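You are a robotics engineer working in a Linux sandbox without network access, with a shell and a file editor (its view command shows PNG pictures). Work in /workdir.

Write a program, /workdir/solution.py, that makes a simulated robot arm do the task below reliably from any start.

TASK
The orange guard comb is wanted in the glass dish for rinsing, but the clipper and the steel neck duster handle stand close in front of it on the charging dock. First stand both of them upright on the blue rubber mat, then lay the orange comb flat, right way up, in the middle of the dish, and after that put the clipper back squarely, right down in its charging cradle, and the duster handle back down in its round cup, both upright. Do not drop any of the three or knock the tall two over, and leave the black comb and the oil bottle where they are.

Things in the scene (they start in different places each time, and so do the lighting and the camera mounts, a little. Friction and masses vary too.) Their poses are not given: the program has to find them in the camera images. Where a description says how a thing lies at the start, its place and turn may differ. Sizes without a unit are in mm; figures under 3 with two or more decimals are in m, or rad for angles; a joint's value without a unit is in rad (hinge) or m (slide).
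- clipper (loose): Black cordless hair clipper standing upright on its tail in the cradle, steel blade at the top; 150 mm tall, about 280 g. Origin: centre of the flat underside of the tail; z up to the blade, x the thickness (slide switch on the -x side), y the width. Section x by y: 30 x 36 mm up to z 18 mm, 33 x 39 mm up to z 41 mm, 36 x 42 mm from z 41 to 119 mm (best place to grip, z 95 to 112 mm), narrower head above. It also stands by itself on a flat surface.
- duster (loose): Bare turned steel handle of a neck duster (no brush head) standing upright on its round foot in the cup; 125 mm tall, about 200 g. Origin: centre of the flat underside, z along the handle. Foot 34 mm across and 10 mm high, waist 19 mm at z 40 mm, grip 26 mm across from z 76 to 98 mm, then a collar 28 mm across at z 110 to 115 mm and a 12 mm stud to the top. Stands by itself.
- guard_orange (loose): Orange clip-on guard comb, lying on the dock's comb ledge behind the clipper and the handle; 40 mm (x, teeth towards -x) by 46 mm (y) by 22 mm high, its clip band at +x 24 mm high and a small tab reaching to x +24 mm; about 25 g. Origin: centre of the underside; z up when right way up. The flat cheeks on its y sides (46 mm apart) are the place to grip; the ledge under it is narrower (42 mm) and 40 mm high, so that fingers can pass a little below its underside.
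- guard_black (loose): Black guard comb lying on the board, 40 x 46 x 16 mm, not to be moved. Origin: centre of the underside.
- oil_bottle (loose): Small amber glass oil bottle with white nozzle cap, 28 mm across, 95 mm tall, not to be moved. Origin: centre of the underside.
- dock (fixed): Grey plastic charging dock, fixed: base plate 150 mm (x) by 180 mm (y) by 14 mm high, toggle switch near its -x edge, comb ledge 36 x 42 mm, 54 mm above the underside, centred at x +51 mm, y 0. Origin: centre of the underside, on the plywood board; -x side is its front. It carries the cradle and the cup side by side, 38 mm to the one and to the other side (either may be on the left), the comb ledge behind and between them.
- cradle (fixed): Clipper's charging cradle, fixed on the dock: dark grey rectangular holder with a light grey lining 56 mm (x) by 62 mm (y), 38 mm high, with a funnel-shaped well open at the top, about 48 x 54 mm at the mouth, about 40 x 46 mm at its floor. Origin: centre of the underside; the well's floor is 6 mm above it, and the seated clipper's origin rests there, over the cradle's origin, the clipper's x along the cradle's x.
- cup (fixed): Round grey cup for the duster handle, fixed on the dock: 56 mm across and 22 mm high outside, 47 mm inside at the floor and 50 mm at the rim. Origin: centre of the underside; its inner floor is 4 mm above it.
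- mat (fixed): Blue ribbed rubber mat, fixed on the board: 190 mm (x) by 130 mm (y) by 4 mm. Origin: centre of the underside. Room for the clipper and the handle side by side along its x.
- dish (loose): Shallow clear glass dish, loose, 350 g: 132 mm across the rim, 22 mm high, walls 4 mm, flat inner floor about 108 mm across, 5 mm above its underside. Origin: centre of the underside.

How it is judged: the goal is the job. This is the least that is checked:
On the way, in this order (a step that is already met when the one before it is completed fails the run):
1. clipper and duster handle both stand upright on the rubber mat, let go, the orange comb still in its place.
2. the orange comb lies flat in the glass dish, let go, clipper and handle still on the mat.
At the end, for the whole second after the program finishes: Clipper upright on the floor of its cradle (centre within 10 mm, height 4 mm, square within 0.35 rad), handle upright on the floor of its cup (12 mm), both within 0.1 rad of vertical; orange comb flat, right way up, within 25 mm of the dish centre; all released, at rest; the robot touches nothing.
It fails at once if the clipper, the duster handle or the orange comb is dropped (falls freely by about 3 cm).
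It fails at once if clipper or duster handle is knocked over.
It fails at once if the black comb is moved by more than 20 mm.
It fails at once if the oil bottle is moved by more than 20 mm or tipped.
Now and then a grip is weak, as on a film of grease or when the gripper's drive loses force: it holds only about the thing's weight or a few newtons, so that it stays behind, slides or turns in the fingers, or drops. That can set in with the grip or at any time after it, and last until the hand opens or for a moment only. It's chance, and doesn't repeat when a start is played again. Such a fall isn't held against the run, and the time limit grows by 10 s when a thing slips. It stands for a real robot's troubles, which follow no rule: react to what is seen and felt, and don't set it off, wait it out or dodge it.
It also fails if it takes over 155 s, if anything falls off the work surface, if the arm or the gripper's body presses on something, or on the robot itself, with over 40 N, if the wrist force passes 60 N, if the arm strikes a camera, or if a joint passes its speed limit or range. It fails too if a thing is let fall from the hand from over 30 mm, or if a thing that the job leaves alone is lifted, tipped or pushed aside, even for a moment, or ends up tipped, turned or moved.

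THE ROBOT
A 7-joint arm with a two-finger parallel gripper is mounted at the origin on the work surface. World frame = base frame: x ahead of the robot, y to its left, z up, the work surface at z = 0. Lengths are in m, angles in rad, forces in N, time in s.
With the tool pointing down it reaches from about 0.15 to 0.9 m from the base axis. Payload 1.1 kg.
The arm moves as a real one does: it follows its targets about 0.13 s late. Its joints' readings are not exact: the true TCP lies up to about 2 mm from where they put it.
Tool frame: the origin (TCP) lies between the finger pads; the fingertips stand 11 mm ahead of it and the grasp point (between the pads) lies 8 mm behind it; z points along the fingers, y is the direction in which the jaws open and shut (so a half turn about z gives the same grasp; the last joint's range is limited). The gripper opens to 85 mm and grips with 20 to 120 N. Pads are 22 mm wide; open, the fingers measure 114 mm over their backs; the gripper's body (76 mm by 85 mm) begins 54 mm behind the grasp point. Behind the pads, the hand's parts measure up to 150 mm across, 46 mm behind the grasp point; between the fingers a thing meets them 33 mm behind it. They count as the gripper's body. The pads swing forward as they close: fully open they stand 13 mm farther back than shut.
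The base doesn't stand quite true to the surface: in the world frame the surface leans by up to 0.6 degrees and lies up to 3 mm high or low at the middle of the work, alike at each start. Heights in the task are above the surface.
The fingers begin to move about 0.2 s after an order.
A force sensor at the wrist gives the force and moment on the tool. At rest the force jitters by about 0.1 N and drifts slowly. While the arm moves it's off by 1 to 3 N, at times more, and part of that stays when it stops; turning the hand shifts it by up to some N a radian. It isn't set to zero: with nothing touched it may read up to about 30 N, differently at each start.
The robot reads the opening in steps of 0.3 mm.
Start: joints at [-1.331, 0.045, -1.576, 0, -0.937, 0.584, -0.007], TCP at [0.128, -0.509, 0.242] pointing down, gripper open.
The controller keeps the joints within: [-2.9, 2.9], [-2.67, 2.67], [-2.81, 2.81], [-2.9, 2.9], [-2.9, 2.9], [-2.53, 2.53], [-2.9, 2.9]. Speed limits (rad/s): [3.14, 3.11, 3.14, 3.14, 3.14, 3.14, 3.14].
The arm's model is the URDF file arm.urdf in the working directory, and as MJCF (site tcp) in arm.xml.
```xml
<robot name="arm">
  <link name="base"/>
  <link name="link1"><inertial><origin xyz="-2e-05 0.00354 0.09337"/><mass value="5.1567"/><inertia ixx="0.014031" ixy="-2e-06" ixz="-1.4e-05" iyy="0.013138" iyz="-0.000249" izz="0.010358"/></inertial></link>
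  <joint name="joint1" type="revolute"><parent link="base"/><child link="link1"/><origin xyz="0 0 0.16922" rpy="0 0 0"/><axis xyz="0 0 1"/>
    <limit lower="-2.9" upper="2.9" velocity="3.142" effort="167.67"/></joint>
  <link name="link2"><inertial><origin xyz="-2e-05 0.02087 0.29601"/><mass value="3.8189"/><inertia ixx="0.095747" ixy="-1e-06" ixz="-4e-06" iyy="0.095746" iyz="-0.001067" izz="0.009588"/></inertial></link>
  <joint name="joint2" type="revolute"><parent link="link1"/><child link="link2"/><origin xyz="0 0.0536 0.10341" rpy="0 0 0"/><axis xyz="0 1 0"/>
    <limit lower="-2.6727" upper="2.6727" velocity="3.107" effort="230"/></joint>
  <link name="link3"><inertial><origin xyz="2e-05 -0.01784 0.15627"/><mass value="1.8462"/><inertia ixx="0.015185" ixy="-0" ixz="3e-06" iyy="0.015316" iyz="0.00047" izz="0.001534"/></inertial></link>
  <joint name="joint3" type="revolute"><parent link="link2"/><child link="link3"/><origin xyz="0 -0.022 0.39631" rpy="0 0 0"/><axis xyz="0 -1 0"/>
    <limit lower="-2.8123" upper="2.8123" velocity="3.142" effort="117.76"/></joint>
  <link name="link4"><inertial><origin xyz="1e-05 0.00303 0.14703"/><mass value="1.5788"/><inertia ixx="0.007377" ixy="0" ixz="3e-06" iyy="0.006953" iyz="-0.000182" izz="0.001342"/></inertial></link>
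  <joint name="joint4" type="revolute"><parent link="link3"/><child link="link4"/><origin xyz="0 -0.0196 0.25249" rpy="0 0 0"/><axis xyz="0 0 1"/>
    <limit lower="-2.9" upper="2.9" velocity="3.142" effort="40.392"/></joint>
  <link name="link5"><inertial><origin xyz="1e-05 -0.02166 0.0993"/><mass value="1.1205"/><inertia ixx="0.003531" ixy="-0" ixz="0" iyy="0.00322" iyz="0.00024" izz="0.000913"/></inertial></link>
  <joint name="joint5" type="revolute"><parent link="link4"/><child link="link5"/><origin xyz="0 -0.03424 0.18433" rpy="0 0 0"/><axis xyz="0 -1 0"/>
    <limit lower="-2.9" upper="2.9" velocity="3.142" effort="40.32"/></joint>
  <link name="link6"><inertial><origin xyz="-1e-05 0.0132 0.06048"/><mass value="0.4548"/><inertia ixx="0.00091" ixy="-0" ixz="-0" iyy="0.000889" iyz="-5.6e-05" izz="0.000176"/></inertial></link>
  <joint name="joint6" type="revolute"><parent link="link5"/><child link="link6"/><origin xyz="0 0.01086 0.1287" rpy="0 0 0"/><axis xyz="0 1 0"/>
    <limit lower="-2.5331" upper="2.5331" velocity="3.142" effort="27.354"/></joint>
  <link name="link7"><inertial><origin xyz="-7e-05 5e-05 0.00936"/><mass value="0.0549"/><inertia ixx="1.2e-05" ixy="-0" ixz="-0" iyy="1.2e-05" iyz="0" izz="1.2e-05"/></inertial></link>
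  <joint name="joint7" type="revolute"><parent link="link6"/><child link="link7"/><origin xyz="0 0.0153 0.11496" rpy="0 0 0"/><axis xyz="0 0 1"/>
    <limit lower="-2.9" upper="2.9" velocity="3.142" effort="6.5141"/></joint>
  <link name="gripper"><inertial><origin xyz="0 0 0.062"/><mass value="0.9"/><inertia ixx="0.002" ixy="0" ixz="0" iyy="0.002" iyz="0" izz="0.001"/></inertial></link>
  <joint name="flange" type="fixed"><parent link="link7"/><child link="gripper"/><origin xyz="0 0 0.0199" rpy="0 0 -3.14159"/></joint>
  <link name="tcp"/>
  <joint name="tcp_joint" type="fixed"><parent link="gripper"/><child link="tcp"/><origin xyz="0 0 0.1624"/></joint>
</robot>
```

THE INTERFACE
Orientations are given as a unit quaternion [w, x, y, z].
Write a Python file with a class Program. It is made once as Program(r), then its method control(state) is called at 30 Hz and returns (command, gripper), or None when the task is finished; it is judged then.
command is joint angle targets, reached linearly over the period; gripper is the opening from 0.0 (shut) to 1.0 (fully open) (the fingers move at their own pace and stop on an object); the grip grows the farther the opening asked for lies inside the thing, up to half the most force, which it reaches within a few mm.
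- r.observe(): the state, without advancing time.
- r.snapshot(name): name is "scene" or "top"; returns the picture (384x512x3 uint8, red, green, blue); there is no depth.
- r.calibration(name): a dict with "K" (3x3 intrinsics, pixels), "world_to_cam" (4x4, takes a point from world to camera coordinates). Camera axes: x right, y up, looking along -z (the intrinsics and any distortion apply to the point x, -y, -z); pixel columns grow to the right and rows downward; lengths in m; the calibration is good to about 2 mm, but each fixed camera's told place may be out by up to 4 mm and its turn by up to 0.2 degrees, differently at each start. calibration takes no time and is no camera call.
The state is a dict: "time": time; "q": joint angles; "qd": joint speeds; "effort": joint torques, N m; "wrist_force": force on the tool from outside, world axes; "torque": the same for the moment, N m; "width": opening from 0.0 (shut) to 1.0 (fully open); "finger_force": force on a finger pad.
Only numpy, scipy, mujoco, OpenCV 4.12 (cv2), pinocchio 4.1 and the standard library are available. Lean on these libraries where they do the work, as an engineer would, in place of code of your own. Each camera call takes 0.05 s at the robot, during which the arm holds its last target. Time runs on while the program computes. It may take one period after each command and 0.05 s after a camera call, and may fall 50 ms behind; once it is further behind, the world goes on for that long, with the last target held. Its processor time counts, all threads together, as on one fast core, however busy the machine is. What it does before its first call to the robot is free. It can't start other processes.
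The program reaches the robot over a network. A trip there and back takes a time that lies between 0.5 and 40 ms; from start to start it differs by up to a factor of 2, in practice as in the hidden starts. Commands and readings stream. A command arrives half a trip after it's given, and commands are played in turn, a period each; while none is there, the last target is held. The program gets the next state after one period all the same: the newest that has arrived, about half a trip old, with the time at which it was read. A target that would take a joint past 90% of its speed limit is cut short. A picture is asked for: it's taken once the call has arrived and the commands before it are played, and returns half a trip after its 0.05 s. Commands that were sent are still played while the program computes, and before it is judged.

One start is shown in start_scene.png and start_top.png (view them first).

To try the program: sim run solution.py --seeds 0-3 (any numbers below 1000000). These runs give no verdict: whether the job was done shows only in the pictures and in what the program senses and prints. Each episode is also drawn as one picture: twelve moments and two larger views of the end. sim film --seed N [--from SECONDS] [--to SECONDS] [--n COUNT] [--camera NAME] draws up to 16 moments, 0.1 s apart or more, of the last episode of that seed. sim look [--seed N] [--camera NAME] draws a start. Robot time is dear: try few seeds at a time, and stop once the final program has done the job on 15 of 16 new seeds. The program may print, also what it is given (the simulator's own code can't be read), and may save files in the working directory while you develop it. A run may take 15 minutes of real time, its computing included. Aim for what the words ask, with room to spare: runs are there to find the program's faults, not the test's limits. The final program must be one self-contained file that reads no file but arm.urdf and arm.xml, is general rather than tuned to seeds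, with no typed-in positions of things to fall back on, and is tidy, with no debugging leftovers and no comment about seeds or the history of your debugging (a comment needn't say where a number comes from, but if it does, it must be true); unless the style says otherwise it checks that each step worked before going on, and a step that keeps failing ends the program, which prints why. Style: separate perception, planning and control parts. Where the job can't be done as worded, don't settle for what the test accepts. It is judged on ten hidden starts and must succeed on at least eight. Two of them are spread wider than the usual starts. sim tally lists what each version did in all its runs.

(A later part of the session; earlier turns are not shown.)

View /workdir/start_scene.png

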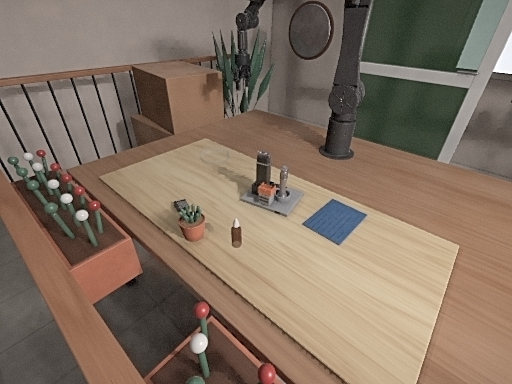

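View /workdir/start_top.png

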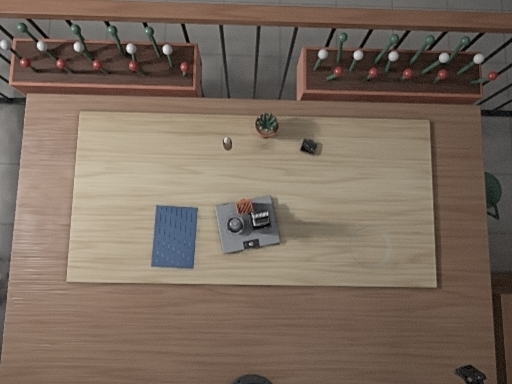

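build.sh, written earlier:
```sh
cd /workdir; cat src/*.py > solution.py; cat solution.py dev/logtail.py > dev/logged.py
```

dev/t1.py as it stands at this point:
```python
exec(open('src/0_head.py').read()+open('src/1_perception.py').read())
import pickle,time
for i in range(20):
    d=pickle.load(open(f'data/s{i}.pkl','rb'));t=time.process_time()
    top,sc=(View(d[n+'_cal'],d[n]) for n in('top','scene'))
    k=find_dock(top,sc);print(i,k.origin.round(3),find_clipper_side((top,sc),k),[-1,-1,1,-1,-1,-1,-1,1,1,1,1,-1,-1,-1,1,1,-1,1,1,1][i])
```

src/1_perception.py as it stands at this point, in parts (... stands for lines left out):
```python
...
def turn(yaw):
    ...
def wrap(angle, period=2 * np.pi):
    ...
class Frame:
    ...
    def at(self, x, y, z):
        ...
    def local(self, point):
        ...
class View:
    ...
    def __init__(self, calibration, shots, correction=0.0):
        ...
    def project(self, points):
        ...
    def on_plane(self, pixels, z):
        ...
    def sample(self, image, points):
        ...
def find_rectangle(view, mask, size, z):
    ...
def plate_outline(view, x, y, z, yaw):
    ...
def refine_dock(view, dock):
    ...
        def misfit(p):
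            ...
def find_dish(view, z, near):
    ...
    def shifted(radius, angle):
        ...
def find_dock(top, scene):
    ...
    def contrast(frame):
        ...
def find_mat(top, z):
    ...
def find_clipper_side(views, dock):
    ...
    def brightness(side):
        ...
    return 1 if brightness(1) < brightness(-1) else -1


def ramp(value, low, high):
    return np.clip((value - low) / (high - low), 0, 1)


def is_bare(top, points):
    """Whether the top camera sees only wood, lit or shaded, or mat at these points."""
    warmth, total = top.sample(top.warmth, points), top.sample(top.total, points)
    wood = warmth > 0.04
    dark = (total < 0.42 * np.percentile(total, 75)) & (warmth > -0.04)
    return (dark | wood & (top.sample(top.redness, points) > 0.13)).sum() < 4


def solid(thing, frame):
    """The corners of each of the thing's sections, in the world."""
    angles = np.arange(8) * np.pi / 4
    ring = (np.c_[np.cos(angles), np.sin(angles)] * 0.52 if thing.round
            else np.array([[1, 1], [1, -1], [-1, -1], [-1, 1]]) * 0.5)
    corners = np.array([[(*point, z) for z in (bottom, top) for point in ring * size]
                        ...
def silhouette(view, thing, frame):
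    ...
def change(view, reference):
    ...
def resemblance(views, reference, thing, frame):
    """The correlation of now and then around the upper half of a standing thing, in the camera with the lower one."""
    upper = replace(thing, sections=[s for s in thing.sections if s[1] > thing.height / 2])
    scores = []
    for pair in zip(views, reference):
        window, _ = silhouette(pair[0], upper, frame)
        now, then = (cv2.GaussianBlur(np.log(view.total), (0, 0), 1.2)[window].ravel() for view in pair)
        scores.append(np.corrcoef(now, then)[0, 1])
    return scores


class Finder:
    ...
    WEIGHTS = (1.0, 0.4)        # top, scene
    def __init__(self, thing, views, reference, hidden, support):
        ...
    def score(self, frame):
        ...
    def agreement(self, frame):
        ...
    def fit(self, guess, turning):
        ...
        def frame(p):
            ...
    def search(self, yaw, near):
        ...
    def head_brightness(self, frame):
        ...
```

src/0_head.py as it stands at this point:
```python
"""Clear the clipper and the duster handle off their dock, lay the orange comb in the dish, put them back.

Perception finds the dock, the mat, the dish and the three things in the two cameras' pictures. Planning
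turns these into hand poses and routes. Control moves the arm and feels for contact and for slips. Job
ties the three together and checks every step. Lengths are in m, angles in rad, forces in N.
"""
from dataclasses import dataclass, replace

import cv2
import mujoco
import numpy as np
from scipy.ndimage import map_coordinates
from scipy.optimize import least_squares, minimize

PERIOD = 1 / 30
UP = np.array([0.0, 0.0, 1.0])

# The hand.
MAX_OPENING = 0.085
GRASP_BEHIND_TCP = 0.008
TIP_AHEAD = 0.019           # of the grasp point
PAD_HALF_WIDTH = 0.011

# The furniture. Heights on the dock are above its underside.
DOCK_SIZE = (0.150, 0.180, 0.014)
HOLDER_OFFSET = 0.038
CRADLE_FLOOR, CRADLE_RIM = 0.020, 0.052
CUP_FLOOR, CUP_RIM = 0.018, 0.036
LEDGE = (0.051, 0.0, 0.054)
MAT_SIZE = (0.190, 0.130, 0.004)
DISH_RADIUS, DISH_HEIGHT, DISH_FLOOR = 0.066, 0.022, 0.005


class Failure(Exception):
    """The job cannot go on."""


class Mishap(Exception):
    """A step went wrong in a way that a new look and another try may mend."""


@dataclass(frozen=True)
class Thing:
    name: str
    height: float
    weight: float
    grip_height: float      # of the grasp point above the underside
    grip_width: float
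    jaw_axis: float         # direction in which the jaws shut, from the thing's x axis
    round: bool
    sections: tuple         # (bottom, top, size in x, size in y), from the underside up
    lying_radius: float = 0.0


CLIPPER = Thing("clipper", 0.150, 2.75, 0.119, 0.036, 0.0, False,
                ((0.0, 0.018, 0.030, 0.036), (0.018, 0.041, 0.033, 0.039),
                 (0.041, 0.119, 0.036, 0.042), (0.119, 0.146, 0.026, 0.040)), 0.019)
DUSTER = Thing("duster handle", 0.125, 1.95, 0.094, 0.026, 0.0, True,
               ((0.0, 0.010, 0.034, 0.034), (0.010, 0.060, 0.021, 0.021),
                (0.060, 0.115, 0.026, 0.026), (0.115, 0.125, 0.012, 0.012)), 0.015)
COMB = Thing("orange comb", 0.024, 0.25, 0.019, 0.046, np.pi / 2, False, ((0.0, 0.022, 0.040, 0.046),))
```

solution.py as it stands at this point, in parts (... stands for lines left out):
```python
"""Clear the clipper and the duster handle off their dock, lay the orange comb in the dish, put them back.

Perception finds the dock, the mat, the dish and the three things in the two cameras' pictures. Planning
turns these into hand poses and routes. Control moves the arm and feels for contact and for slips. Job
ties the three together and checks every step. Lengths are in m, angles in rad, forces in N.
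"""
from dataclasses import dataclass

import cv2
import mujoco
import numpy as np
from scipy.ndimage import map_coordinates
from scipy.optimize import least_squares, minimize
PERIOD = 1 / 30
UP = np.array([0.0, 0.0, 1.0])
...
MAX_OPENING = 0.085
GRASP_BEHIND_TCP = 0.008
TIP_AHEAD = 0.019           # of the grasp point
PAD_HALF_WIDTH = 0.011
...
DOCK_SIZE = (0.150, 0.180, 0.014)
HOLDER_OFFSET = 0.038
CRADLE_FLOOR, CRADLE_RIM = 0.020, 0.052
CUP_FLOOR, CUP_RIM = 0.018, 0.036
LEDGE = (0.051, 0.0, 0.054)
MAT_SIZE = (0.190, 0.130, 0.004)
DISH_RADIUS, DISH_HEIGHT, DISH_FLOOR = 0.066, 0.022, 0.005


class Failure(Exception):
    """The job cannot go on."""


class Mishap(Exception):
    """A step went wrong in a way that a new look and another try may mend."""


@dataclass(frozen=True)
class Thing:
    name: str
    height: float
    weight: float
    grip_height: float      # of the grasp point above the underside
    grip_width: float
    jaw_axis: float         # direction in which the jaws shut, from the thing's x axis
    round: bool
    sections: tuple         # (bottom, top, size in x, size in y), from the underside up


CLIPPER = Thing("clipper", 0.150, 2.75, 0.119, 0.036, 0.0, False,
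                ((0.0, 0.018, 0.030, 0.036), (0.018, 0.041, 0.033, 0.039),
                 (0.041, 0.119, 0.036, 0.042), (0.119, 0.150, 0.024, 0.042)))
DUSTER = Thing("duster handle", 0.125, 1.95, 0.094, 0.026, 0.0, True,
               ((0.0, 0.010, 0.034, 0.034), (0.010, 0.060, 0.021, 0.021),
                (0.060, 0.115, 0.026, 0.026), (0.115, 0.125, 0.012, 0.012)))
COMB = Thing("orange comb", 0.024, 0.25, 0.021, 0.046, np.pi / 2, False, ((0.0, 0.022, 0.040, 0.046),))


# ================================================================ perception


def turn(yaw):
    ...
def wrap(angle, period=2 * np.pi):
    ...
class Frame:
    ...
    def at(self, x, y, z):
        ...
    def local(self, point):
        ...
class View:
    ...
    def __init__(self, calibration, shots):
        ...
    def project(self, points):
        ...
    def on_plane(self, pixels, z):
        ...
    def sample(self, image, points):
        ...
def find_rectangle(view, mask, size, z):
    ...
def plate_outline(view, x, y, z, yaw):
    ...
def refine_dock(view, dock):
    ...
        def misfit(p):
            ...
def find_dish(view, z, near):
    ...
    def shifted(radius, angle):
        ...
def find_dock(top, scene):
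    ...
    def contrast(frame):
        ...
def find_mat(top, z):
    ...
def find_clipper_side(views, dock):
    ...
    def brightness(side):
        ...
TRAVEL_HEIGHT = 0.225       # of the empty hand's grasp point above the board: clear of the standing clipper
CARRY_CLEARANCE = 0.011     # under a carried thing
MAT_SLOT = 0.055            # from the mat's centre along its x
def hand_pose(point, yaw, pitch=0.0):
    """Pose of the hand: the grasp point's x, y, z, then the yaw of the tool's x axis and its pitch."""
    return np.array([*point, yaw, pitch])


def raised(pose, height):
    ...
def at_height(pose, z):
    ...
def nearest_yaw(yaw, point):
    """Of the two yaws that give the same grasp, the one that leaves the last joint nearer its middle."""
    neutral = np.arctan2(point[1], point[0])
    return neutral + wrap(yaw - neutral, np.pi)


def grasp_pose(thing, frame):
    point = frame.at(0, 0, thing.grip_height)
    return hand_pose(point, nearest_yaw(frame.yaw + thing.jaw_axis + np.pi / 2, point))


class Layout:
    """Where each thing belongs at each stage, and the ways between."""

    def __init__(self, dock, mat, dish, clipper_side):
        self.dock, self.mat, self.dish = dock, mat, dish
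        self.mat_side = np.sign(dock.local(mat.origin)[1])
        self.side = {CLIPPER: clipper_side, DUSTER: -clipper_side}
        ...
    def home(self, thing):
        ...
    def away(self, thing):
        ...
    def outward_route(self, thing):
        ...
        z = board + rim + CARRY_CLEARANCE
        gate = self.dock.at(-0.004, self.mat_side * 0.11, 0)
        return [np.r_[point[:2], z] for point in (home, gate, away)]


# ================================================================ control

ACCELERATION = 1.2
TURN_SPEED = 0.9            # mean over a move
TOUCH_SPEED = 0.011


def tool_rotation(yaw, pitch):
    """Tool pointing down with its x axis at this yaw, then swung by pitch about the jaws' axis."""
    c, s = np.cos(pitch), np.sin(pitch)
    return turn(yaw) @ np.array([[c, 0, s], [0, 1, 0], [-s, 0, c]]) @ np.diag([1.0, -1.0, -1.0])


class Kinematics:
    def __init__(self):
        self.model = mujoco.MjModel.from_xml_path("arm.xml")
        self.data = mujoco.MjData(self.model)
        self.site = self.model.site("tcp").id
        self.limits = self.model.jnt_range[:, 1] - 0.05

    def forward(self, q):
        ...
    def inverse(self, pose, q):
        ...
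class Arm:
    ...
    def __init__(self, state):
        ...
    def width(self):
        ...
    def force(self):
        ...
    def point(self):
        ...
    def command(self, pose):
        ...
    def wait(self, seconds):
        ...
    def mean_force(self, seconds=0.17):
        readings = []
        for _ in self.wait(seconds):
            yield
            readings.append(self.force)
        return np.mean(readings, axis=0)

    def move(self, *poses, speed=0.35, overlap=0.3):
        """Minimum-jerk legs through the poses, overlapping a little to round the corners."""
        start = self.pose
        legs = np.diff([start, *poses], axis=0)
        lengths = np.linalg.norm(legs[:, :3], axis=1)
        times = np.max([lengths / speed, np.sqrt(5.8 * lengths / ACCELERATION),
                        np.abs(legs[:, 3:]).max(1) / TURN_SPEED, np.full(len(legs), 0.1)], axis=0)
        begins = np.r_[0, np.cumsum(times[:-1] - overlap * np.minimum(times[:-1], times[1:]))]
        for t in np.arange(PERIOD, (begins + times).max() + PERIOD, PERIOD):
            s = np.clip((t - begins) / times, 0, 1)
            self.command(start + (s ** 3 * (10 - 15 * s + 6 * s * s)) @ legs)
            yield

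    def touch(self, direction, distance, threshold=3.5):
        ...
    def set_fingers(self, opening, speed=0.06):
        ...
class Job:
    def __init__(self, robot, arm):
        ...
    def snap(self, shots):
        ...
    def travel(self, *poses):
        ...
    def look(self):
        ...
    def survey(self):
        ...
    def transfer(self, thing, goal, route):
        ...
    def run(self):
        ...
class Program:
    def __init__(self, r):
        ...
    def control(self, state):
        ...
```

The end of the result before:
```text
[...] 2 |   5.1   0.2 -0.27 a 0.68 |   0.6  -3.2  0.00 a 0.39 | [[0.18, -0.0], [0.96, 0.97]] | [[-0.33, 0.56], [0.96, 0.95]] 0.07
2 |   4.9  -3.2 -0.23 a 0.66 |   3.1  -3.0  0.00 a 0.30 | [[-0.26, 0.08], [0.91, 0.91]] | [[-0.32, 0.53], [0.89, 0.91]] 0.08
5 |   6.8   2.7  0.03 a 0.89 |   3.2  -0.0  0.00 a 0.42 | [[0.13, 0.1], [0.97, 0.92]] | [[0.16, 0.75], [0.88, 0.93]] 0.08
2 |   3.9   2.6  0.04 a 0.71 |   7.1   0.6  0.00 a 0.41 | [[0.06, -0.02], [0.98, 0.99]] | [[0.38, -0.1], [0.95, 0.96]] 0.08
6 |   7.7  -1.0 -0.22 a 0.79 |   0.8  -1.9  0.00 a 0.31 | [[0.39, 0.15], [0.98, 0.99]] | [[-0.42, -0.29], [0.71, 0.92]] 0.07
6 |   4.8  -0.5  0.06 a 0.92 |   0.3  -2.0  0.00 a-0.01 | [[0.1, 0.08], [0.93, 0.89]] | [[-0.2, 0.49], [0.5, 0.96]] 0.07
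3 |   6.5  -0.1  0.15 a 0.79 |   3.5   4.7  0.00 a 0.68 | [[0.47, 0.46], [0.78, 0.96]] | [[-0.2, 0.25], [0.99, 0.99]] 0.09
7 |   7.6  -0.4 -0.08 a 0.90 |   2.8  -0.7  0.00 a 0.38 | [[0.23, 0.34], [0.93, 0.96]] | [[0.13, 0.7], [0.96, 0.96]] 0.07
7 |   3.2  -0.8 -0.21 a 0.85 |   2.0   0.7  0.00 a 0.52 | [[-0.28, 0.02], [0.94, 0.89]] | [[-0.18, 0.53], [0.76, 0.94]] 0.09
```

```bash
cd /workdir; python - <<'E'
s=open('src/1_perception.py').read()
a=s.index("def is_bare");b=s.index("def solid")
s=s[:a]+'''def is_bare(top, points):
    """Whether the top camera sees only wood, lit or shaded, at these points."""
    if len(points) == 0:
        return True
    warmth, total = top.sample(top.warmth, points), top.sample(top.total, points)
    return np.sum((warmth < 0.45 * np.median(warmth)) | (total < 0.4 * np.median(total))) < 3


'''+s[b:]
s=s.replace('''"""The correlation of now and then around the upper half of a standing thing, in the camera with the lower one."""''','''"""Correlation of the pictures with the reference around the upper part of a standing thing."""''').replace("    return scores\n","    return np.mean(scores)\n")
open('src/1_perception.py','w').write(s)
s=open('src/0_head.py').read()
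s=s.replace('''may mend."""
''','''may mend."""


class Slip(Mishap):
    """The grip has weakened, or the thing has moved in it."""


class Bump(Mishap):
    """The hand or what it carries has met something."""
''')
s=s.replace('''    jaw_axis: float         # direction in which the jaws shut, from the thing's x axis
''','''    grip_turn: float        # of the tool's x axis from the thing's
''').replace("0.036, 0.0, False","0.036, np.pi / 2, False").replace("0.026, 0.0, True","0.026, np.pi / 2, True").replace("0.046, np.pi / 2, False","0.046, 0.0, False")
s=s.replace('''    lying_radius: float = 0.0
''','''    lying_radius: float = 0.0       # height of its axis when it has fallen over
    lying_grip: float = 0.0         # from its underside to where it is gripped then
''').replace(", 0.019)\n",", 0.019, 0.100)\n").replace(", 0.015)\n",", 0.015, 0.087)\n")
open('src/0_head.py','w').write(s)

s=open('src/3_control.py').read()
s=s.replace('''ACCELERATION = 1.2
TURN_SPEED = 0.9            # mean over a move
TOUCH_SPEED = 0.011
''','''ACCELERATION = 1.4
TURN_SPEED = 1.1
TOUCH_SPEED = 0.011
''')
s=s.replace('''class Kinematics:''','''def speed_profile(leg, speed):
    """The share of a leg to cover in each period (steady, with smooth ramps), and the periods in a ramp."""
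    length, angle = np.linalg.norm(leg[:3]), np.abs(leg[3:]).max()
    steady = max(length / speed, angle / TURN_SPEED, np.sqrt(2 * length / ACCELERATION), PERIOD)
    ramp_time = max(2 * length / steady / ACCELERATION, 0.4 * angle / steady, 0.2)
    window = np.hanning(round(ramp_time / PERIOD) + 2)[1:-1]
    shares = np.convolve(np.ones(round(steady / PERIOD)), window)
    return shares / shares.sum(), len(window)


class Kinematics:''')
s=s[:s.index("    def move(self")]+'''    def move(self, *legs):
        """Straight legs, each a (pose, speed) pair, overlapping by half a ramp to round the corners."""
        steps, last, last_ramp = np.zeros((0, 5)), self.pose, 0
        for pose, speed in legs:
            if np.abs(pose - last).max() < 1e-4:
                continue
            shares, ramp_periods = speed_profile(pose - last, speed)
            overlap = min(last_ramp, ramp_periods) // 2
            steps = np.vstack([steps, np.zeros((len(shares) - overlap, 5))])
            steps[-len(shares):] += np.outer(shares, pose - last)
            last, last_ramp = pose, ramp_periods
        for step in steps:
            self.command(self.pose + step)
            yield

    def stop(self, coast=0.0):
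        """Stay where the hand is, or coast on for a share of the way to the last target."""
        self.command(np.r_[self.point + coast * (self.pose[:3] - self.point), self.pose[3:]])

    def guarded(self, motion, grip=None):
        """Follow a motion, but stop and raise Bump at a collision and, given a Grip to watch, Slip at a slip."""
        zero = self.force if grip is None else grip.free_force
        for _ in motion:
            yield
            if grip is not None and grip.slipping():
                self.stop(coast=0.5)
                raise Slip(f"the {grip.thing.name} slipped")
            if np.linalg.norm(self.force - zero) > 8.0:
                self.stop()
                raise Bump("the hand met something in its way")

    def touch(self, direction, distance, speed=TOUCH_SPEED):
        """Creep until something pushes back; returns where the grasp point was then, or None."""
        yield from self.wait(0.17)
        zero = yield from self.mean_force()
        for _ in range(round(distance / (speed * PERIOD))):
            self.command(self.pose + np.r_[speed * PERIOD * direction, 0, 0])
            yield
            if (zero - self.force) @ direction > 3.5:
                self.stop()
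                return self.pose[:3]
        return None

    def set_fingers(self, opening):
        step = 0.06 * PERIOD
        while self.opening != opening:
            self.opening = float(np.clip(opening, self.opening - step, self.opening + step))
            yield
        yield from self.wait(0.35)


class Grip:
    """What the fingers and the wrist feel of a thing that has just been gripped."""

    def __init__(self, arm, thing, free_force):
        self.arm, self.thing, self.free_force = arm, thing, free_force
        self.width, self.squeeze = arm.width, arm.state["finger_force"]
        self.loads = None

    def holds(self):
        return self.arm.width > self.arm.opening + 0.003

    def hangs(self):
        """Stand still and weigh: whether the thing is borne by the hand. The comb is too light to feel."""
        yield from self.arm.wait(0.2)
        load = (self.free_force - (yield from self.arm.mean_force()))[2]
        if self.thing is COMB:
            return self.holds()
        self.loads = deque([load] * 6, maxlen=6)
        return self.holds() and load > 0.5 * self.thing.weight

    def slipping(self):
        if self.loads is not None:
            self.loads.append((self.free_force - self.arm.force)[2])
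            if np.mean(self.loads) < 0.1 * self.thing.weight:
                return True
        return self.arm.state["finger_force"] < 0.6 * self.squeeze or abs(self.arm.width - self.width) > 0.002


'''
open('src/3_control.py','w').write(s)
s=open('src/0_head.py').read()
s=s.replace("from dataclasses","from collections import deque\nfrom dataclasses")
open('src/0_head.py','w').write(s)
E
cat > src/2_planning.py <<'E'
# ================================================================ planning

TRAVEL_HEIGHT = 0.225       # of the empty hand's grasp point above the board: clear of the clipper in its cradle
OVER_ALL = 0.18             # of a carried thing's underside, when there is no low way
CLEARANCE = 0.011           # under a carried thing
FOOTPRINT = 0.026           # radius that a thing needs to stand on
HAND_RADIUS = 0.088         # to keep between the hand's axis and a tall thing's
MAT_SLOT = 0.055            # from the mat's centre along its x
PARK = (0.27, 0.0, 0.27)    # where the hand hides nothing from the cameras
FAST, BRISK, SLOW, CAREFUL = 0.42, 0.22, 0.14, 0.045


def hand_pose(point, yaw, pitch=0.0):
    """Pose of the hand: the grasp point's x, y, z, then the yaw of the tool's x axis and its pitch."""
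    return np.array([*point, yaw, pitch])


def at_height(place, z):
    """The same point or pose at another height."""
    return np.r_[place[:2], z, place[3:]]


def apart(a, b):
    """Horizontal distance."""
    return np.linalg.norm(np.asarray(a)[..., :2] - np.asarray(b)[..., :2], axis=-1)


def line(a, b):
    return np.linspace(a, b, int(apart(a, b) / 0.005) + 2)


def outside(frame, size, points):
    """How far points lie outside a rectangle; negative inside."""
    return (np.abs(frame.local(points)[..., :2]) - np.array(size[:2]) / 2).max(-1)


def nearest_yaw(yaw, point):
    """Of the two yaws that give the same grasp, the one that leaves the last joint nearer its middle."""
    neutral = np.arctan2(point[1], point[0])
    return neutral + wrap(yaw - neutral, np.pi)


class Layout:
    """Where each thing belongs at each stage, and the ways between."""

    def __init__(self, dock, mat, dish, clipper_side, top):
        self.dock, self.mat, self.dish, self.top = dock, mat, dish, top
        self.mat_side = np.sign(dock.local(mat.origin)[1])
        self.side = {CLIPPER: clipper_side, DUSTER: -clipper_side}
        # The thing nearer the mat leaves first and returns last, so neither is carried past the other.
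        self.tall = sorted(self.side, key=lambda thing: -self.side[thing] * self.mat_side)

    def board(self, point):
        """Height of the board, which leans a little: in a line through those found at the dock and at the mat."""
        span = self.mat.at(0, 0, -MAT_SIZE[2]) - self.dock.origin
        share = (point - self.dock.origin)[:2] @ span[:2] / (span[:2] @ span[:2])
        return self.dock.origin[2] + share * span[2]

    def support(self, point):
        """Height of what a thing would rest on at this point."""
        if apart(point, self.dock.at(*LEDGE)) < 0.018:
            return self.dock.origin[2] + LEDGE[2]
        if outside(self.dock, DOCK_SIZE, point) < 0:
            return self.dock.origin[2] + DOCK_SIZE[2]
        if outside(self.mat, MAT_SIZE, point) < 0:
            return self.board(point) + MAT_SIZE[2]
        return self.board(point) + DISH_FLOOR * (apart(point, self.dish.origin) < DISH_RADIUS)

    def resting(self, point, yaw):
        return Frame(at_height(point, self.support(point)), yaw)

    def home(self, thing):
        if thing is COMB:
            return Frame(self.dock.at(*LEDGE), self.dock.yaw)
        floor = CRADLE_FLOOR if thing is CLIPPER else CUP_FLOOR
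        return Frame(self.dock.at(0, self.side[thing] * HOLDER_OFFSET, floor), self.dock.yaw)

    def away(self, thing):
        if thing is COMB:
            return self.resting(self.dish.origin, self.dock.yaw)
        near_end = np.copysign(MAT_SLOT, self.mat.local(self.gate(thing))[0])
        return self.resting(self.mat.at(near_end if thing is self.tall[1] else -near_end, 0, 0), self.dock.yaw)

    def gate(self, thing):
        """The point beside the dock where a thing comes down after passing over the holders."""
        side = np.sign(self.dock.local(self.dish.origin)[1]) if thing is COMB else self.mat_side
        return self.dock.at(0.04 if thing is COMB else -0.004, side * (DOCK_SIZE[1] / 2 + FOOTPRINT + 0.006), 0)

    def is_home(self, thing, point):
        return apart(point, self.home(thing).origin) < 0.012

    def is_clear(self, thing, points, others):
        """Whether a thing can pass low over these points, with the other tall things at the points `others`."""
        if outside(self.dock, DOCK_SIZE, points).min() < FOOTPRINT - 0.004:
            return False
        if thing is not COMB and apart(points, self.dish.origin).min() < DISH_RADIUS + FOOTPRINT:
            return False
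        if any(apart(points, other).min() < HAND_RADIUS for other in others):
            return False
        offsets = np.mgrid[-0.05:0.051:0.005, -0.05:0.051:0.005, 0:1].reshape(3, -1).T
        around = (points[::8, None] + offsets).reshape(-1, 3)
        around[:, 2] = self.dock.origin[2]
        known = (outside(self.dock, DOCK_SIZE, around) < 0.025) | (outside(self.mat, MAT_SIZE, around) < 0.02)
        return is_bare(self.top, around[~known])

    def is_flat(self, point):
        """Whether a thing can be stood here without straddling an edge."""
        return (outside(self.dock, DOCK_SIZE, point) > FOOTPRINT
                and abs(outside(self.mat, MAT_SIZE, point)) > FOOTPRINT
                and not 0.01 < apart(point, self.dish.origin) < DISH_RADIUS + 0.055)

    def route(self, thing, start, goal, others):
        """(point, speed) legs for a thing's underside, from above the start to above the goal.

        The way is low and slow wherever it can be, so that a thing that slides in the fingers lands standing.
        """
        def low(point):
            return at_height(point, self.board(point) + CLEARANCE + (DISH_HEIGHT if thing is COMB else MAT_SIZE[2]))

        def way_out(point):
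            if outside(self.dock, DOCK_SIZE, point) > 0:
                return [low(point)]
            rim = LEDGE[2] if thing is COMB else CUP_RIM if thing is DUSTER is self.tall[0] else CRADLE_RIM
            z, gate = self.dock.origin[2] + rim + CLEARANCE, self.gate(thing)
            return [at_height(point, z), at_height(gate, z), low(gate)]

        first, last = way_out(start), way_out(goal)[::-1]
        by_gate = all(self.is_home(thing, end) or outside(self.dock, DOCK_SIZE, end) > 0 for end in (start, goal))
        if by_gate and self.is_clear(thing, line(first[-1], last[0]), others):
            return [(p, BRISK) for p in first] + [(last[0], SLOW)] + [(p, BRISK) for p in last[1:]]
        z = self.dock.origin[2] + OVER_ALL
        return [(at_height(start, z), SLOW), (at_height(goal, z), BRISK), (last[-1], SLOW)]

    def refuge(self, thing, point, route, others, home_too):
        """The nearest point on the route at which the thing can be put down."""
        spots = [p for (a, _), (b, _) in zip(route, route[1:]) for p in line(a, b)]
        spots = [p for p in spots if self.is_flat(p) and all(apart(p, other) > HAND_RADIUS for other in others)]
        ends = [p for p, _ in (route[0], route[-1])]
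        spots += [p for p in ends if not self.is_home(thing, p)
                  or home_too and (self.is_home(thing, point) or point[2] > p[2] - CLEARANCE / 2)]
        return min(spots, key=lambda p: apart(p, point))

    def standing_spot(self, thing, near, hand_side, others):
        """The nearest flat spot at which a hand that reaches in from the side hand_side can stand a thing."""
        spots = near + np.mgrid[-0.2:0.21:0.02, -0.2:0.21:0.02, 0:1].reshape(3, -1).T
        for spot in spots[np.argsort(apart(spots, near))]:
            hand = line(spot, spot + 0.22 * hand_side)
            if (self.is_flat(spot) and self.is_clear(thing, spot[None], others)
                    and self.top.sample(self.top.redness, spot[None])[0] < 0.085
                    and all(apart(hand, other).min() > HAND_RADIUS + 0.02 for other in others)):
                return spot
        return None


E
cat > src/4_job.py <<'E'
# ================================================================ the job

ATTEMPTS = 5
CAMERAS = ("top", "scene")


def require(found, complaint):
    if found is None:
        raise Failure(complaint)
    return found


class Job:
    """The steps of the task. Like the arm's primitives, they yield once per control period."""

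    def __init__(self, robot, arm):
        self.robot, self.arm = robot, arm
        self.corrections = [np.zeros(3), np.zeros(3)]       # of the cameras' told places
        self.travel_z = arm.pose[2]
        self.layout = None
        self.reference = None                               # the views before anything was moved
        self.places = {}                                    # where each thing is believed to be

    def run(self):
        yield from self.survey()
        layout = self.layout
        self.places = {thing: layout.home(thing) for thing in (CLIPPER, DUSTER, COMB)}
        self.reference = yield from self.look()
        self.locate(COMB, self.reference, True)
        for thing in (*layout.tall, COMB):
            yield from self.bring(thing, layout.away(thing))
        for thing in reversed(layout.tall):
            yield from self.bring(thing, layout.home(thing))
        print("Done: the comb is in the dish, the clipper and the duster handle are back on the dock.")

    # ---- finding things

    def snap(self, shots):
        return [View(self.robot.calibration(name), [self.robot.snapshot(name) for _ in range(shots)], correction)
                for name, correction in zip(CAMERAS, self.corrections)]

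    def look(self):
        yield from self.travel(hand_pose(PARK, np.copysign(np.pi / 2, self.arm.pose[3])))
        yield from self.arm.wait(0.2)
        return self.snap(2)

    def survey(self):
        """Find the furniture in the pictures, then fix the dock's place and the mat's height by touch."""
        top, scene = views = self.snap(4)
        seen = require(find_dock(top, scene), "cannot see the dock")
        mat = require(find_mat(top, seen.origin[2]), "cannot see the mat")
        require(find_dish(top, seen.origin[2], seen.origin), "cannot see the dish")
        clipper_side = find_clipper_side(views, seen)
        dock = yield from self.feel_dock(seen, np.sign(seen.local(mat.origin)[1]))
        board = dock.origin[2]
        self.travel_z = board + TRAVEL_HEIGHT
        for view, correction in zip(views, self.corrections):
            seen = refine_dock(view, dock)
            if seen is not None:
                correction += dock.origin - seen.origin
                view.centre += correction
        mat = require(find_mat(top, board), "cannot see the mat")
        dish = require(find_dish(top, board, dock.origin), "cannot see the dish")
        above = hand_pose(mat.at(0, 0, TIP_AHEAD + 0.010), self.arm.pose[3])
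        yield from self.arm.move((at_height(self.arm.pose, board + 0.13), FAST),
                                 (at_height(above, board + 0.13), FAST), (above, BRISK))
        mat.origin[2] = require((yield from self.arm.touch(-UP, 0.025)), "cannot feel the mat")[2] - TIP_AHEAD
        self.layout = Layout(dock, mat, dish, clipper_side, top)

    def feel_dock(self, dock, side):
        """Touch the top, the front and one side of the dock's plate with the shut fingers."""
        arm = self.arm
        front, flank = (size / 2 + PAD_HALF_WIDTH for size in DOCK_SIZE[:2])
        along, across = (nearest_yaw(dock.yaw + angle, dock.origin) for angle in (0, np.pi / 2))
        low, high, gap, y = TIP_AHEAD + 0.009, TIP_AHEAD + DOCK_SIZE[2] + 0.007, 0.012, side * 0.058

        def leg(x, y, z, yaw):
            return hand_pose(dock.at(x, y, z), yaw), SLOW

        def feel(direction, distance):
            contact = yield from arm.touch(turn(dock.yaw) @ direction, distance)
            return dock.local(require(contact, "cannot feel the dock where it was seen"))

        arm.opening = 0.0
        yield from self.travel(leg(-0.073, y, high + 0.007, along)[0])
        dock = Frame(dock.at(0, 0, (yield from feel(-UP, 0.05))[2] - TIP_AHEAD - DOCK_SIZE[2]), dock.yaw)
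        yield from arm.move(leg(-0.073, y, high, along), leg(-front - gap, y, high, along),
                            leg(-front - gap, y, low, along))
        dock.origin = dock.at((yield from feel((1, 0, 0), 2.2 * gap))[0] + front, 0, 0)
        yield from arm.move(leg(-front - 0.008, y, high, along), leg(-0.08, side * (flank + gap), high, across),
                            leg(-0.066, side * (flank + gap), low, across))
        dock.origin = dock.at(0, (yield from feel((0, -side, 0), 2.2 * gap))[1] - side * flank, 0)
        yield from arm.move(leg(-0.08, side * (flank + gap), high, across))
        return dock

    def locate(self, thing, views, in_doubt):
        """Confirm or correct where the thing is believed to be."""
        layout, expected, home = self.layout, self.places[thing], self.layout.home(thing)
        hidden = [(other, frame) for other, frame in self.places.items() if other is not thing]
        if thing is not COMB:
            if resemblance(views, self.reference, thing, home) > 0.62:
                self.places[thing] = home
                return
            hidden += [(other, layout.home(other)) for other in self.places]
        finder = Finder(thing, views, self.reference, hidden, layout.support)
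        best = finder.fit(expected, thing is COMB or expected.lying)
        if in_doubt or finder.agreement(best) < 0.2:
            rival = finder.search(expected.yaw, expected.origin)
            if rival is not None and finder.score(rival) > 1.2 * finder.score(best):
                best = rival
        if finder.agreement(best) < -0.3 or finder.score(best) <= 0:
            raise Failure(f"cannot find the {thing.name}")
        # Where the hand let go of a standing thing is known better than the cameras can tell.
        if thing is COMB or best.lying or expected.lying or apart(best.origin, expected.origin) > 0.011:
            self.places[thing] = best

    def other_tall_things(self, thing):
        return [self.places[other].origin for other in self.layout.tall if other is not thing]

    # ---- moving things

    def travel(self, pose):
        """Take the empty hand up, across and down."""
        arm, z = self.arm, max(self.travel_z, self.arm.pose[2])
        yield from arm.move((at_height(arm.pose, z), FAST), (at_height(pose, max(z, pose[2])), FAST), (pose, FAST))

    def bring(self, thing, goal):
        """Move a thing to its goal, and try again until it is seen there."""
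        for _ in range(ATTEMPTS):
            trouble = self.places[thing].lying and f"the {thing.name} had to be stood up"
            try:
                yield from self.stand_up(thing) if trouble else self.transfer(thing, goal)
            except Mishap as mishap:
                trouble = str(mishap)
            self.locate(thing, (yield from self.look()), bool(trouble))
            place = self.places[thing]
            if not place.lying and apart(place.origin, goal.origin) < 0.012:
                return
            print(f"{self.arm.state['time']:.0f} s: {trouble or f'the {thing.name} is not where it was put'}.")
        raise Failure(f"the {thing.name} is not in its place after {ATTEMPTS} tries")

    def grasp(self, thing, pose, depth):
        """Come in along the fingers over the last depth, shut them and return the Grip."""
        arm = self.arm
        widths = thing.sections[-2][2:] if thing is not COMB else thing.sections[0][2:]
        before = pose - np.r_[depth * tool_rotation(*pose[3:])[:, 2], 0, 0]
        arm.opening = max(widths) + 0.024
        yield from self.travel(before)
        yield from arm.wait(0.1)
        try:
            yield from arm.guarded(arm.move((pose, CAREFUL)))
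            yield from arm.wait(0.1)
            free_force = yield from arm.mean_force()
            yield from arm.set_fingers(min(widths) - 0.016)
            if not min(widths) - 0.005 < arm.width < max(widths) + 0.004:
                raise Mishap(f"the fingers did not close on the {thing.name} as they should")
        except Mishap:
            yield from arm.set_fingers(max(widths) + 0.024)
            yield from arm.move((before, SLOW))
            raise
        return Grip(arm, thing, free_force)

    def release(self, grip):
        yield from self.arm.set_fingers(grip.width + 0.024)

    def transfer(self, thing, goal):
        """Pick a standing thing up and put it down at the goal or, after a mishap, at the nearest safe spot."""
        arm, layout, start = self.arm, self.layout, self.places[thing]
        others, lift = self.other_tall_things(thing), thing.grip_height * UP
        route = layout.route(thing, start.origin, goal.origin, others)
        yaw = nearest_yaw(start.yaw + thing.grip_turn, start.origin + goal.origin)
        grip = yield from self.grasp(thing, hand_pose(start.origin + lift, yaw),
                                     thing.height - thing.grip_height + TIP_AHEAD + 0.006)
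        in_hand = start.yaw - yaw
        if thing is CLIPPER and grip.width > thing.grip_width + 0.002:
            in_hand += np.pi / 2        # held across its width: it was turned by a fall
        final_yaw = yaw + wrap(goal.yaw - in_hand - yaw, np.pi)
        if abs(final_yaw - yaw) > 0.5:
            final_yaw = nearest_yaw(final_yaw, goal.origin)
        turning = int(np.argmax([apart(a, b) for (a, _), (b, _) in zip(route, route[1:])]))
        legs = [(hand_pose(point + lift, final_yaw if i > turning else yaw), speed)
                for i, (point, speed) in enumerate(route)]
        spot = goal
        try:
            yield from arm.move((at_height(arm.pose, arm.pose[2] + 0.009), CAREFUL))
            if not (yield from grip.hangs()):
                raise Slip(f"the {thing.name} stayed behind")
            yield from arm.guarded(arm.move(*legs, (hand_pose(goal.at(0, 0, 0.009) + lift, final_yaw), CAREFUL)), grip)
            yield from self.lower(grip, goal.origin[2] + lift[2])
        except Mishap as mishap:
            spot = yield from self.save(grip, route, others, isinstance(mishap, Bump))
            raise
        finally:
            self.places[thing] = Frame(at_height(arm.pose[:3], spot.origin[2]), arm.pose[3] + in_hand)
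            yield from self.release(grip)

    def lower(self, grip, z):
        """Creep down until the thing rests, which it should with the grasp point at about height z."""
        distance = self.arm.pose[2] - z
        speed = TOUCH_SPEED if distance < 0.02 else 2 * TOUCH_SPEED
        contact = yield from self.arm.touch(-UP, distance + 0.006, speed)
        if contact is None and grip.thing is not COMB and (yield from grip.hangs()):
            yield from self.arm.touch(-UP, 0.008)

    def save(self, grip, route, others, bumped):
        """After a slip or a bump, get the thing onto something flat. Returns the frame it should then have."""
        arm, layout, thing = self.arm, self.layout, grip.thing
        lift = thing.grip_height * UP
        if bumped:
            over_dock = outside(layout.dock, DOCK_SIZE, arm.pose[:3]) < FOOTPRINT
            floor = layout.dock.origin[2] + CRADLE_RIM + CLEARANCE + lift[2] if over_dock else 0.0
            yield from arm.move((at_height(arm.pose, max(arm.pose[2], floor) + 0.015), SLOW))
        point = arm.pose[:3] - lift
        spot = layout.refuge(thing, point, route, others, not bumped)
        to_refuge = arm.move((np.r_[spot[:2], arm.pose[2:]], BRISK))
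        # Over the holders there is nowhere to land, so there it moves first and weighs afterwards.
        if grip.holds() and outside(layout.dock, DOCK_SIZE, point) < FOOTPRINT:
            yield from to_refuge
        hangs = yield from grip.hangs()
        if hangs:
            yield from to_refuge
        point = arm.pose[:3] - lift
        frame = layout.home(thing) if layout.is_home(thing, point) else layout.resting(point, 0.0)
        if hangs:
            yield from self.lower(grip, frame.origin[2] + lift[2])
        return frame

    def stand_up(self, thing):
        """Grip a fallen thing aslant near its head, swing it upright in the air and stand it down."""
        arm, layout, place = self.arm, self.layout, self.places[thing]
        slant, height = 0.55, 0.025
        point, headward = place.at(thing.lying_grip, 0, height), turn(place.yaw)[:, 0]
        spot = require(layout.standing_spot(thing, point - height * UP, -headward, self.other_tall_things(thing)),
                       f"there is no room to stand the {thing.name} up")
        standing = layout.resting(spot, place.yaw if thing is CLIPPER else layout.dock.yaw)
        yaw = nearest_yaw(place.yaw, point)
        sense = np.sign(np.cos(yaw - place.yaw))
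        grip = yield from self.grasp(thing, hand_pose(point, yaw, sense * slant), 0.05)
        held = standing.at(0, 0, thing.lying_grip) - (height - thing.lying_radius) * headward
        down = hand_pose(held, yaw, sense * (slant - np.pi / 2))
        try:
            yield from arm.move((at_height(arm.pose, point[2] + 0.009), CAREFUL))
            yield from arm.guarded(arm.move((at_height(arm.pose, held[2] + 0.04), SLOW)), grip)
            yield from arm.move((at_height(down, held[2] + 0.04), SLOW), (at_height(down, held[2] + 0.018), CAREFUL))
            yield from self.lower(grip, held[2])
            self.places[thing] = standing
        except Mishap:
            if grip.holds():
                yield from self.lower(grip, point[2])
            raise
        finally:
            yield from self.release(grip)
            back = arm.pose - np.r_[0.06 * tool_rotation(*arm.pose[3:])[:, 2], 0, 0]
            yield from arm.move((back, SLOW), (at_height(back, self.travel_z), BRISK))


class Program:
    def __init__(self, r):
        self.arm = Arm(r.observe())
        self.job = Job(r, self.arm)
        self.steps = self.job.run()

    def control(self, state):
        self.arm.state = state
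        try:
            next(self.steps)
        except StopIteration:
            return None
        except Failure as failure:
            print(f"Giving up: {failure}.")
            return None
        return self.arm.q, self.arm.opening / MAX_OPENING
E
sh dev/build.sh
cat > dev/t4.py <<'E'
exec(open('solution.py').read())
import pickle,glob
# offline: routes, colour margins
for i in range(20):
    d=pickle.load(open(f'data/s{i}.pkl','rb'));top,sc=V=[View(d[n+'_cal'],d[n]) for n in('top','scene')]
    k=find_dock(top,sc);k=refine_dock(top,Frame(np.r_[k.origin[:2],.015],k.yaw));L=Layout(k,find_mat(top,.015),find_dish(top,.015,k.origin),find_clipper_side(V,k),top)
    a,b=L.tall;H,A=(lambda t:L.home(t).origin),(lambda t:L.away(t).origin)
    R=[L.route(a,H(a),A(a),[H(b)]),L.route(b,H(b),A(b),[A(a)]),L.route(COMB,H(COMB),A(COMB),[A(a),A(b)]),L.route(b,A(b),H(b),[A(a)]),L.route(a,A(a),H(a),[H(b)])]
    g=np.array([[x,y,.015] for x in np.arange(.42,.8,.01) for y in np.arange(-.45,.45,.01)])
    pl=np.array([k.at(x,y,.014) for x in(-.06,.06) for y in(-.075,.075)])
    tb=np.array([[.3,y,0] for y in np.arange(-.3,.3,.01)])
    print(i,[len(r) for r in R],'wood',np.percentile(top.sample(top.warmth,g),[15,50]).round(3),'plate',top.sample(top.warmth,pl).round(3),'mat',top.sample(top.warmth,L.mat.origin[None]).round(2),'red',np.percentile(top.sample(top.redness,g),[50,90]).round(3),np.percentile(top.sample(top.redness,tb),[5,50]).round(3))
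# IK for standing up
K=Kinematics();q0=np.array([-1.331,.045,-1.576,0,-.937,.584,-.007])
for p in((.42,.3),(.45,-.15),(.55,.15),(.65,-.2),(.6,.42),(.72,.2)):
    o=[]
    for a in np.arange(-3,3.2,.785):
        arm=Arm({'q':q0});yaw=nearest_yaw(a,p);s=np.sign(np.cos(yaw-a));worst=0;v=0;low=9
        legs=[(hand_pose(PARK,-1.57),FAST),(hand_pose((*p,.24),yaw,s*.55),FAST),(hand_pose((*p,.04),yaw,s*.55),FAST),(hand_pose((*p,.155),yaw,s*.55),SLOW),(hand_pose((*p,.155),yaw,s*(.55-np.pi/2)),SLOW),(hand_pose((*p,.115),yaw,s*(.55-np.pi/2)),SLOW),(hand_pose((*p,.24),yaw,s*(.55-np.pi/2)),SLOW),(hand_pose(PARK,np.copysign(1.57,yaw)),FAST)]
        q=arm.q
        for _ in arm.move(*legs):
            pt,R=K.forward(arm.q);worst=max(worst,np.linalg.norm(pt-arm.pose[:3]),.1*np.abs(R-tool_rotation(*arm.pose[3:])).max());v=max(v,np.abs(arm.q-q).max()*30);q=arm.q
        o.append('%4.1f/%.1f/%.1f'%(worst*1e3,v,q[3]))
    print(p,' '.join(o))
E
python dev/t4.py
```

```text
0 [4, 4, 4, 4, 4] wood [0.059 0.077] plate [-0.008 -0.008 -0.008 -0.008] mat [-0.16] red [0.025 0.03 ] [0.064 0.068]
1 [4, 4, 4, 4, 4] wood [0.068 0.079] plate [-0.01  -0.01  -0.    -0.007] mat [-0.11] red [0.034 0.039] [0.067 0.069]
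2 [4, 4, 4, 4, 4] wood [0.06  0.081] plate [-0.013 -0.014 -0.013 -0.013] mat [-0.2] red [0.036 0.041] [0.071 0.076]
3 [4, 4, 4, 4, 4] wood [0.067 0.08 ] plate [-0.011 -0.011 -0.012 -0.01 ] mat [-0.14] red [0.034 0.039] [0.064 0.068]
4 [4, 4, 4, 4, 4] wood [0.065 0.081] plate [-0.009 -0.008 -0.007 -0.007] mat [-0.14] red [0.029 0.035] [0.06  0.065]
5 [4, 4, 4, 4, 4] wood [0.047 0.079] plate [-0.014 -0.013 -0.011 -0.01 ] mat [-0.14] red [0.033 0.038] [0.077 0.081]
6 [4, 4, 4, 4, 4] wood [0.062 0.084] plate [-0.013 -0.012 -0.012 -0.011] mat [-0.14] red [0.044 0.05 ] [0.074 0.079]
7 [4, 4, 4, 4, 4] wood [0.052 0.081] plate [-0.004 -0.006 -0.003 -0.005] mat [-0.14] red [0.038 0.045] [0.062 0.069]
8 [4, 4, 4, 4, 4] wood [0.041 0.077] plate [-0.01  -0.01  -0.006 -0.007] mat [-0.14] red [0.031 0.037] [0.065 0.069]
9 [4, 4, 4, 4, 4] wood [0.05  0.082] plate [-0.004 -0.006 -0.004 -0.003] mat [-0.15] red [0.031 0.037] [0.066 0.07 ]
10 [4, 4, 4, 4, 4] wood [0.061 0.081] plate [-0.006 -0.006 -0.003 -0.005] mat [-0.16] red [0.032 0.037] [0.067 0.07 ]
11 [4, 4, 4, 4, 4] wood [0.061 0.08 ] plate [-0.004 -0.003  0.004 -0.002] mat [-0.11] red [0.036 0.041] [0.069 0.072]
12 [4, 4, 4, 4, 4] wood [0.051 0.079] plate [-0.012 -0.012 -0.011 -0.01 ] mat [-0.17] red [0.029 0.034] [0.067 0.07 ]
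13 [4, 4, 4, 4, 4] wood [0.048 0.08 ] plate [-0.008 -0.01  -0.004 -0.004] mat [-0.12] red [0.04  0.046] [0.062 0.065]
14 [4, 4, 4, 4, 4] wood [0.055 0.072] plate [-0.014 -0.012 -0.012 -0.012] mat [-0.17] red [0.031 0.036] [0.075 0.079]
15 [4, 4, 4, 4, 4] wood [0.063 0.08 ] plate [ 0.005 -0.001  0.     0.003] mat [-0.11] red [0.036 0.042] [0.065 0.068]
16 [4, 4, 4, 4, 4] wood [0.058 0.077] plate [-0.011 -0.011 -0.01  -0.008] mat [-0.14] red [0.03  0.035] [0.067 0.071]
17 [4, 4, 4, 4, 4] wood [0.06  0.071] plate [-0.008 -0.007  0.002 -0.005] mat [-0.11] red [0.03  0.035] [0.059 0.063]
18 [4, 4, 4, 4, 4] wood [0.066 0.081] plate [-0.012 -0.013 -0.01  -0.012] mat [-0.17] red [0.037 0.044] [0.053 0.058]
19 [4, 4, 4, 4, 4] wood [0.065 0.077] plate [-0.004 -0.001  0.005 -0.   ] mat [-0.15] red [0.028 0.033] [0.066 0.069]
(0.42, 0.3)  0.0/2.5/-0.0  0.0/2.4/-0.0  0.0/1.9/-0.0  0.0/2.0/-0.0  0.0/6.6/0.0  0.0/2.9/0.0  0.0/1.8/0.0  0.0/1.8/0.0
(0.45, -0.15)  0.0/2.4/-0.0  0.0/2.0/-0.0  0.0/1.8/-0.0  0.0/2.6/-0.0  0.0/2.2/0.0  0.0/1.8/0.0  0.0/1.8/0.0  0.0/2.3/0.0
(0.55, 0.15)  0.0/2.1/-0.0  0.0/1.9/-0.0  0.0/1.8/-0.0  0.0/1.8/-0.0  0.0/20.0/0.0  0.0/2.0/0.0  0.0/1.8/0.0  0.0/1.8/0.0
(0.65, -0.2)  0.0/4.6/-0.0  0.0/1.8/-0.0  0.0/1.8/-0.0  0.0/4.1/-0.0  0.0/3.1/0.0  0.0/1.8/0.0  0.0/1.8/0.0  0.0/5.5/0.0
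(0.6, 0.42) 60.5/14.9/-2.1 112.5/35.7/-2.1  0.0/2.2/-0.0  0.0/1.8/-0.0  0.0/6.1/-0.0  0.0/4.2/0.0  0.0/1.8/0.0  0.0/1.9/0.0
(0.72, 0.2) 1447.0/171.0/-2.0  0.0/4.5/-0.0  0.0/1.8/-0.0  0.0/2.0/-0.0 61.5/3.9/2.6  0.0/2.2/0.0  0.0/1.8/0.0 86.5/7.8/2.4
```

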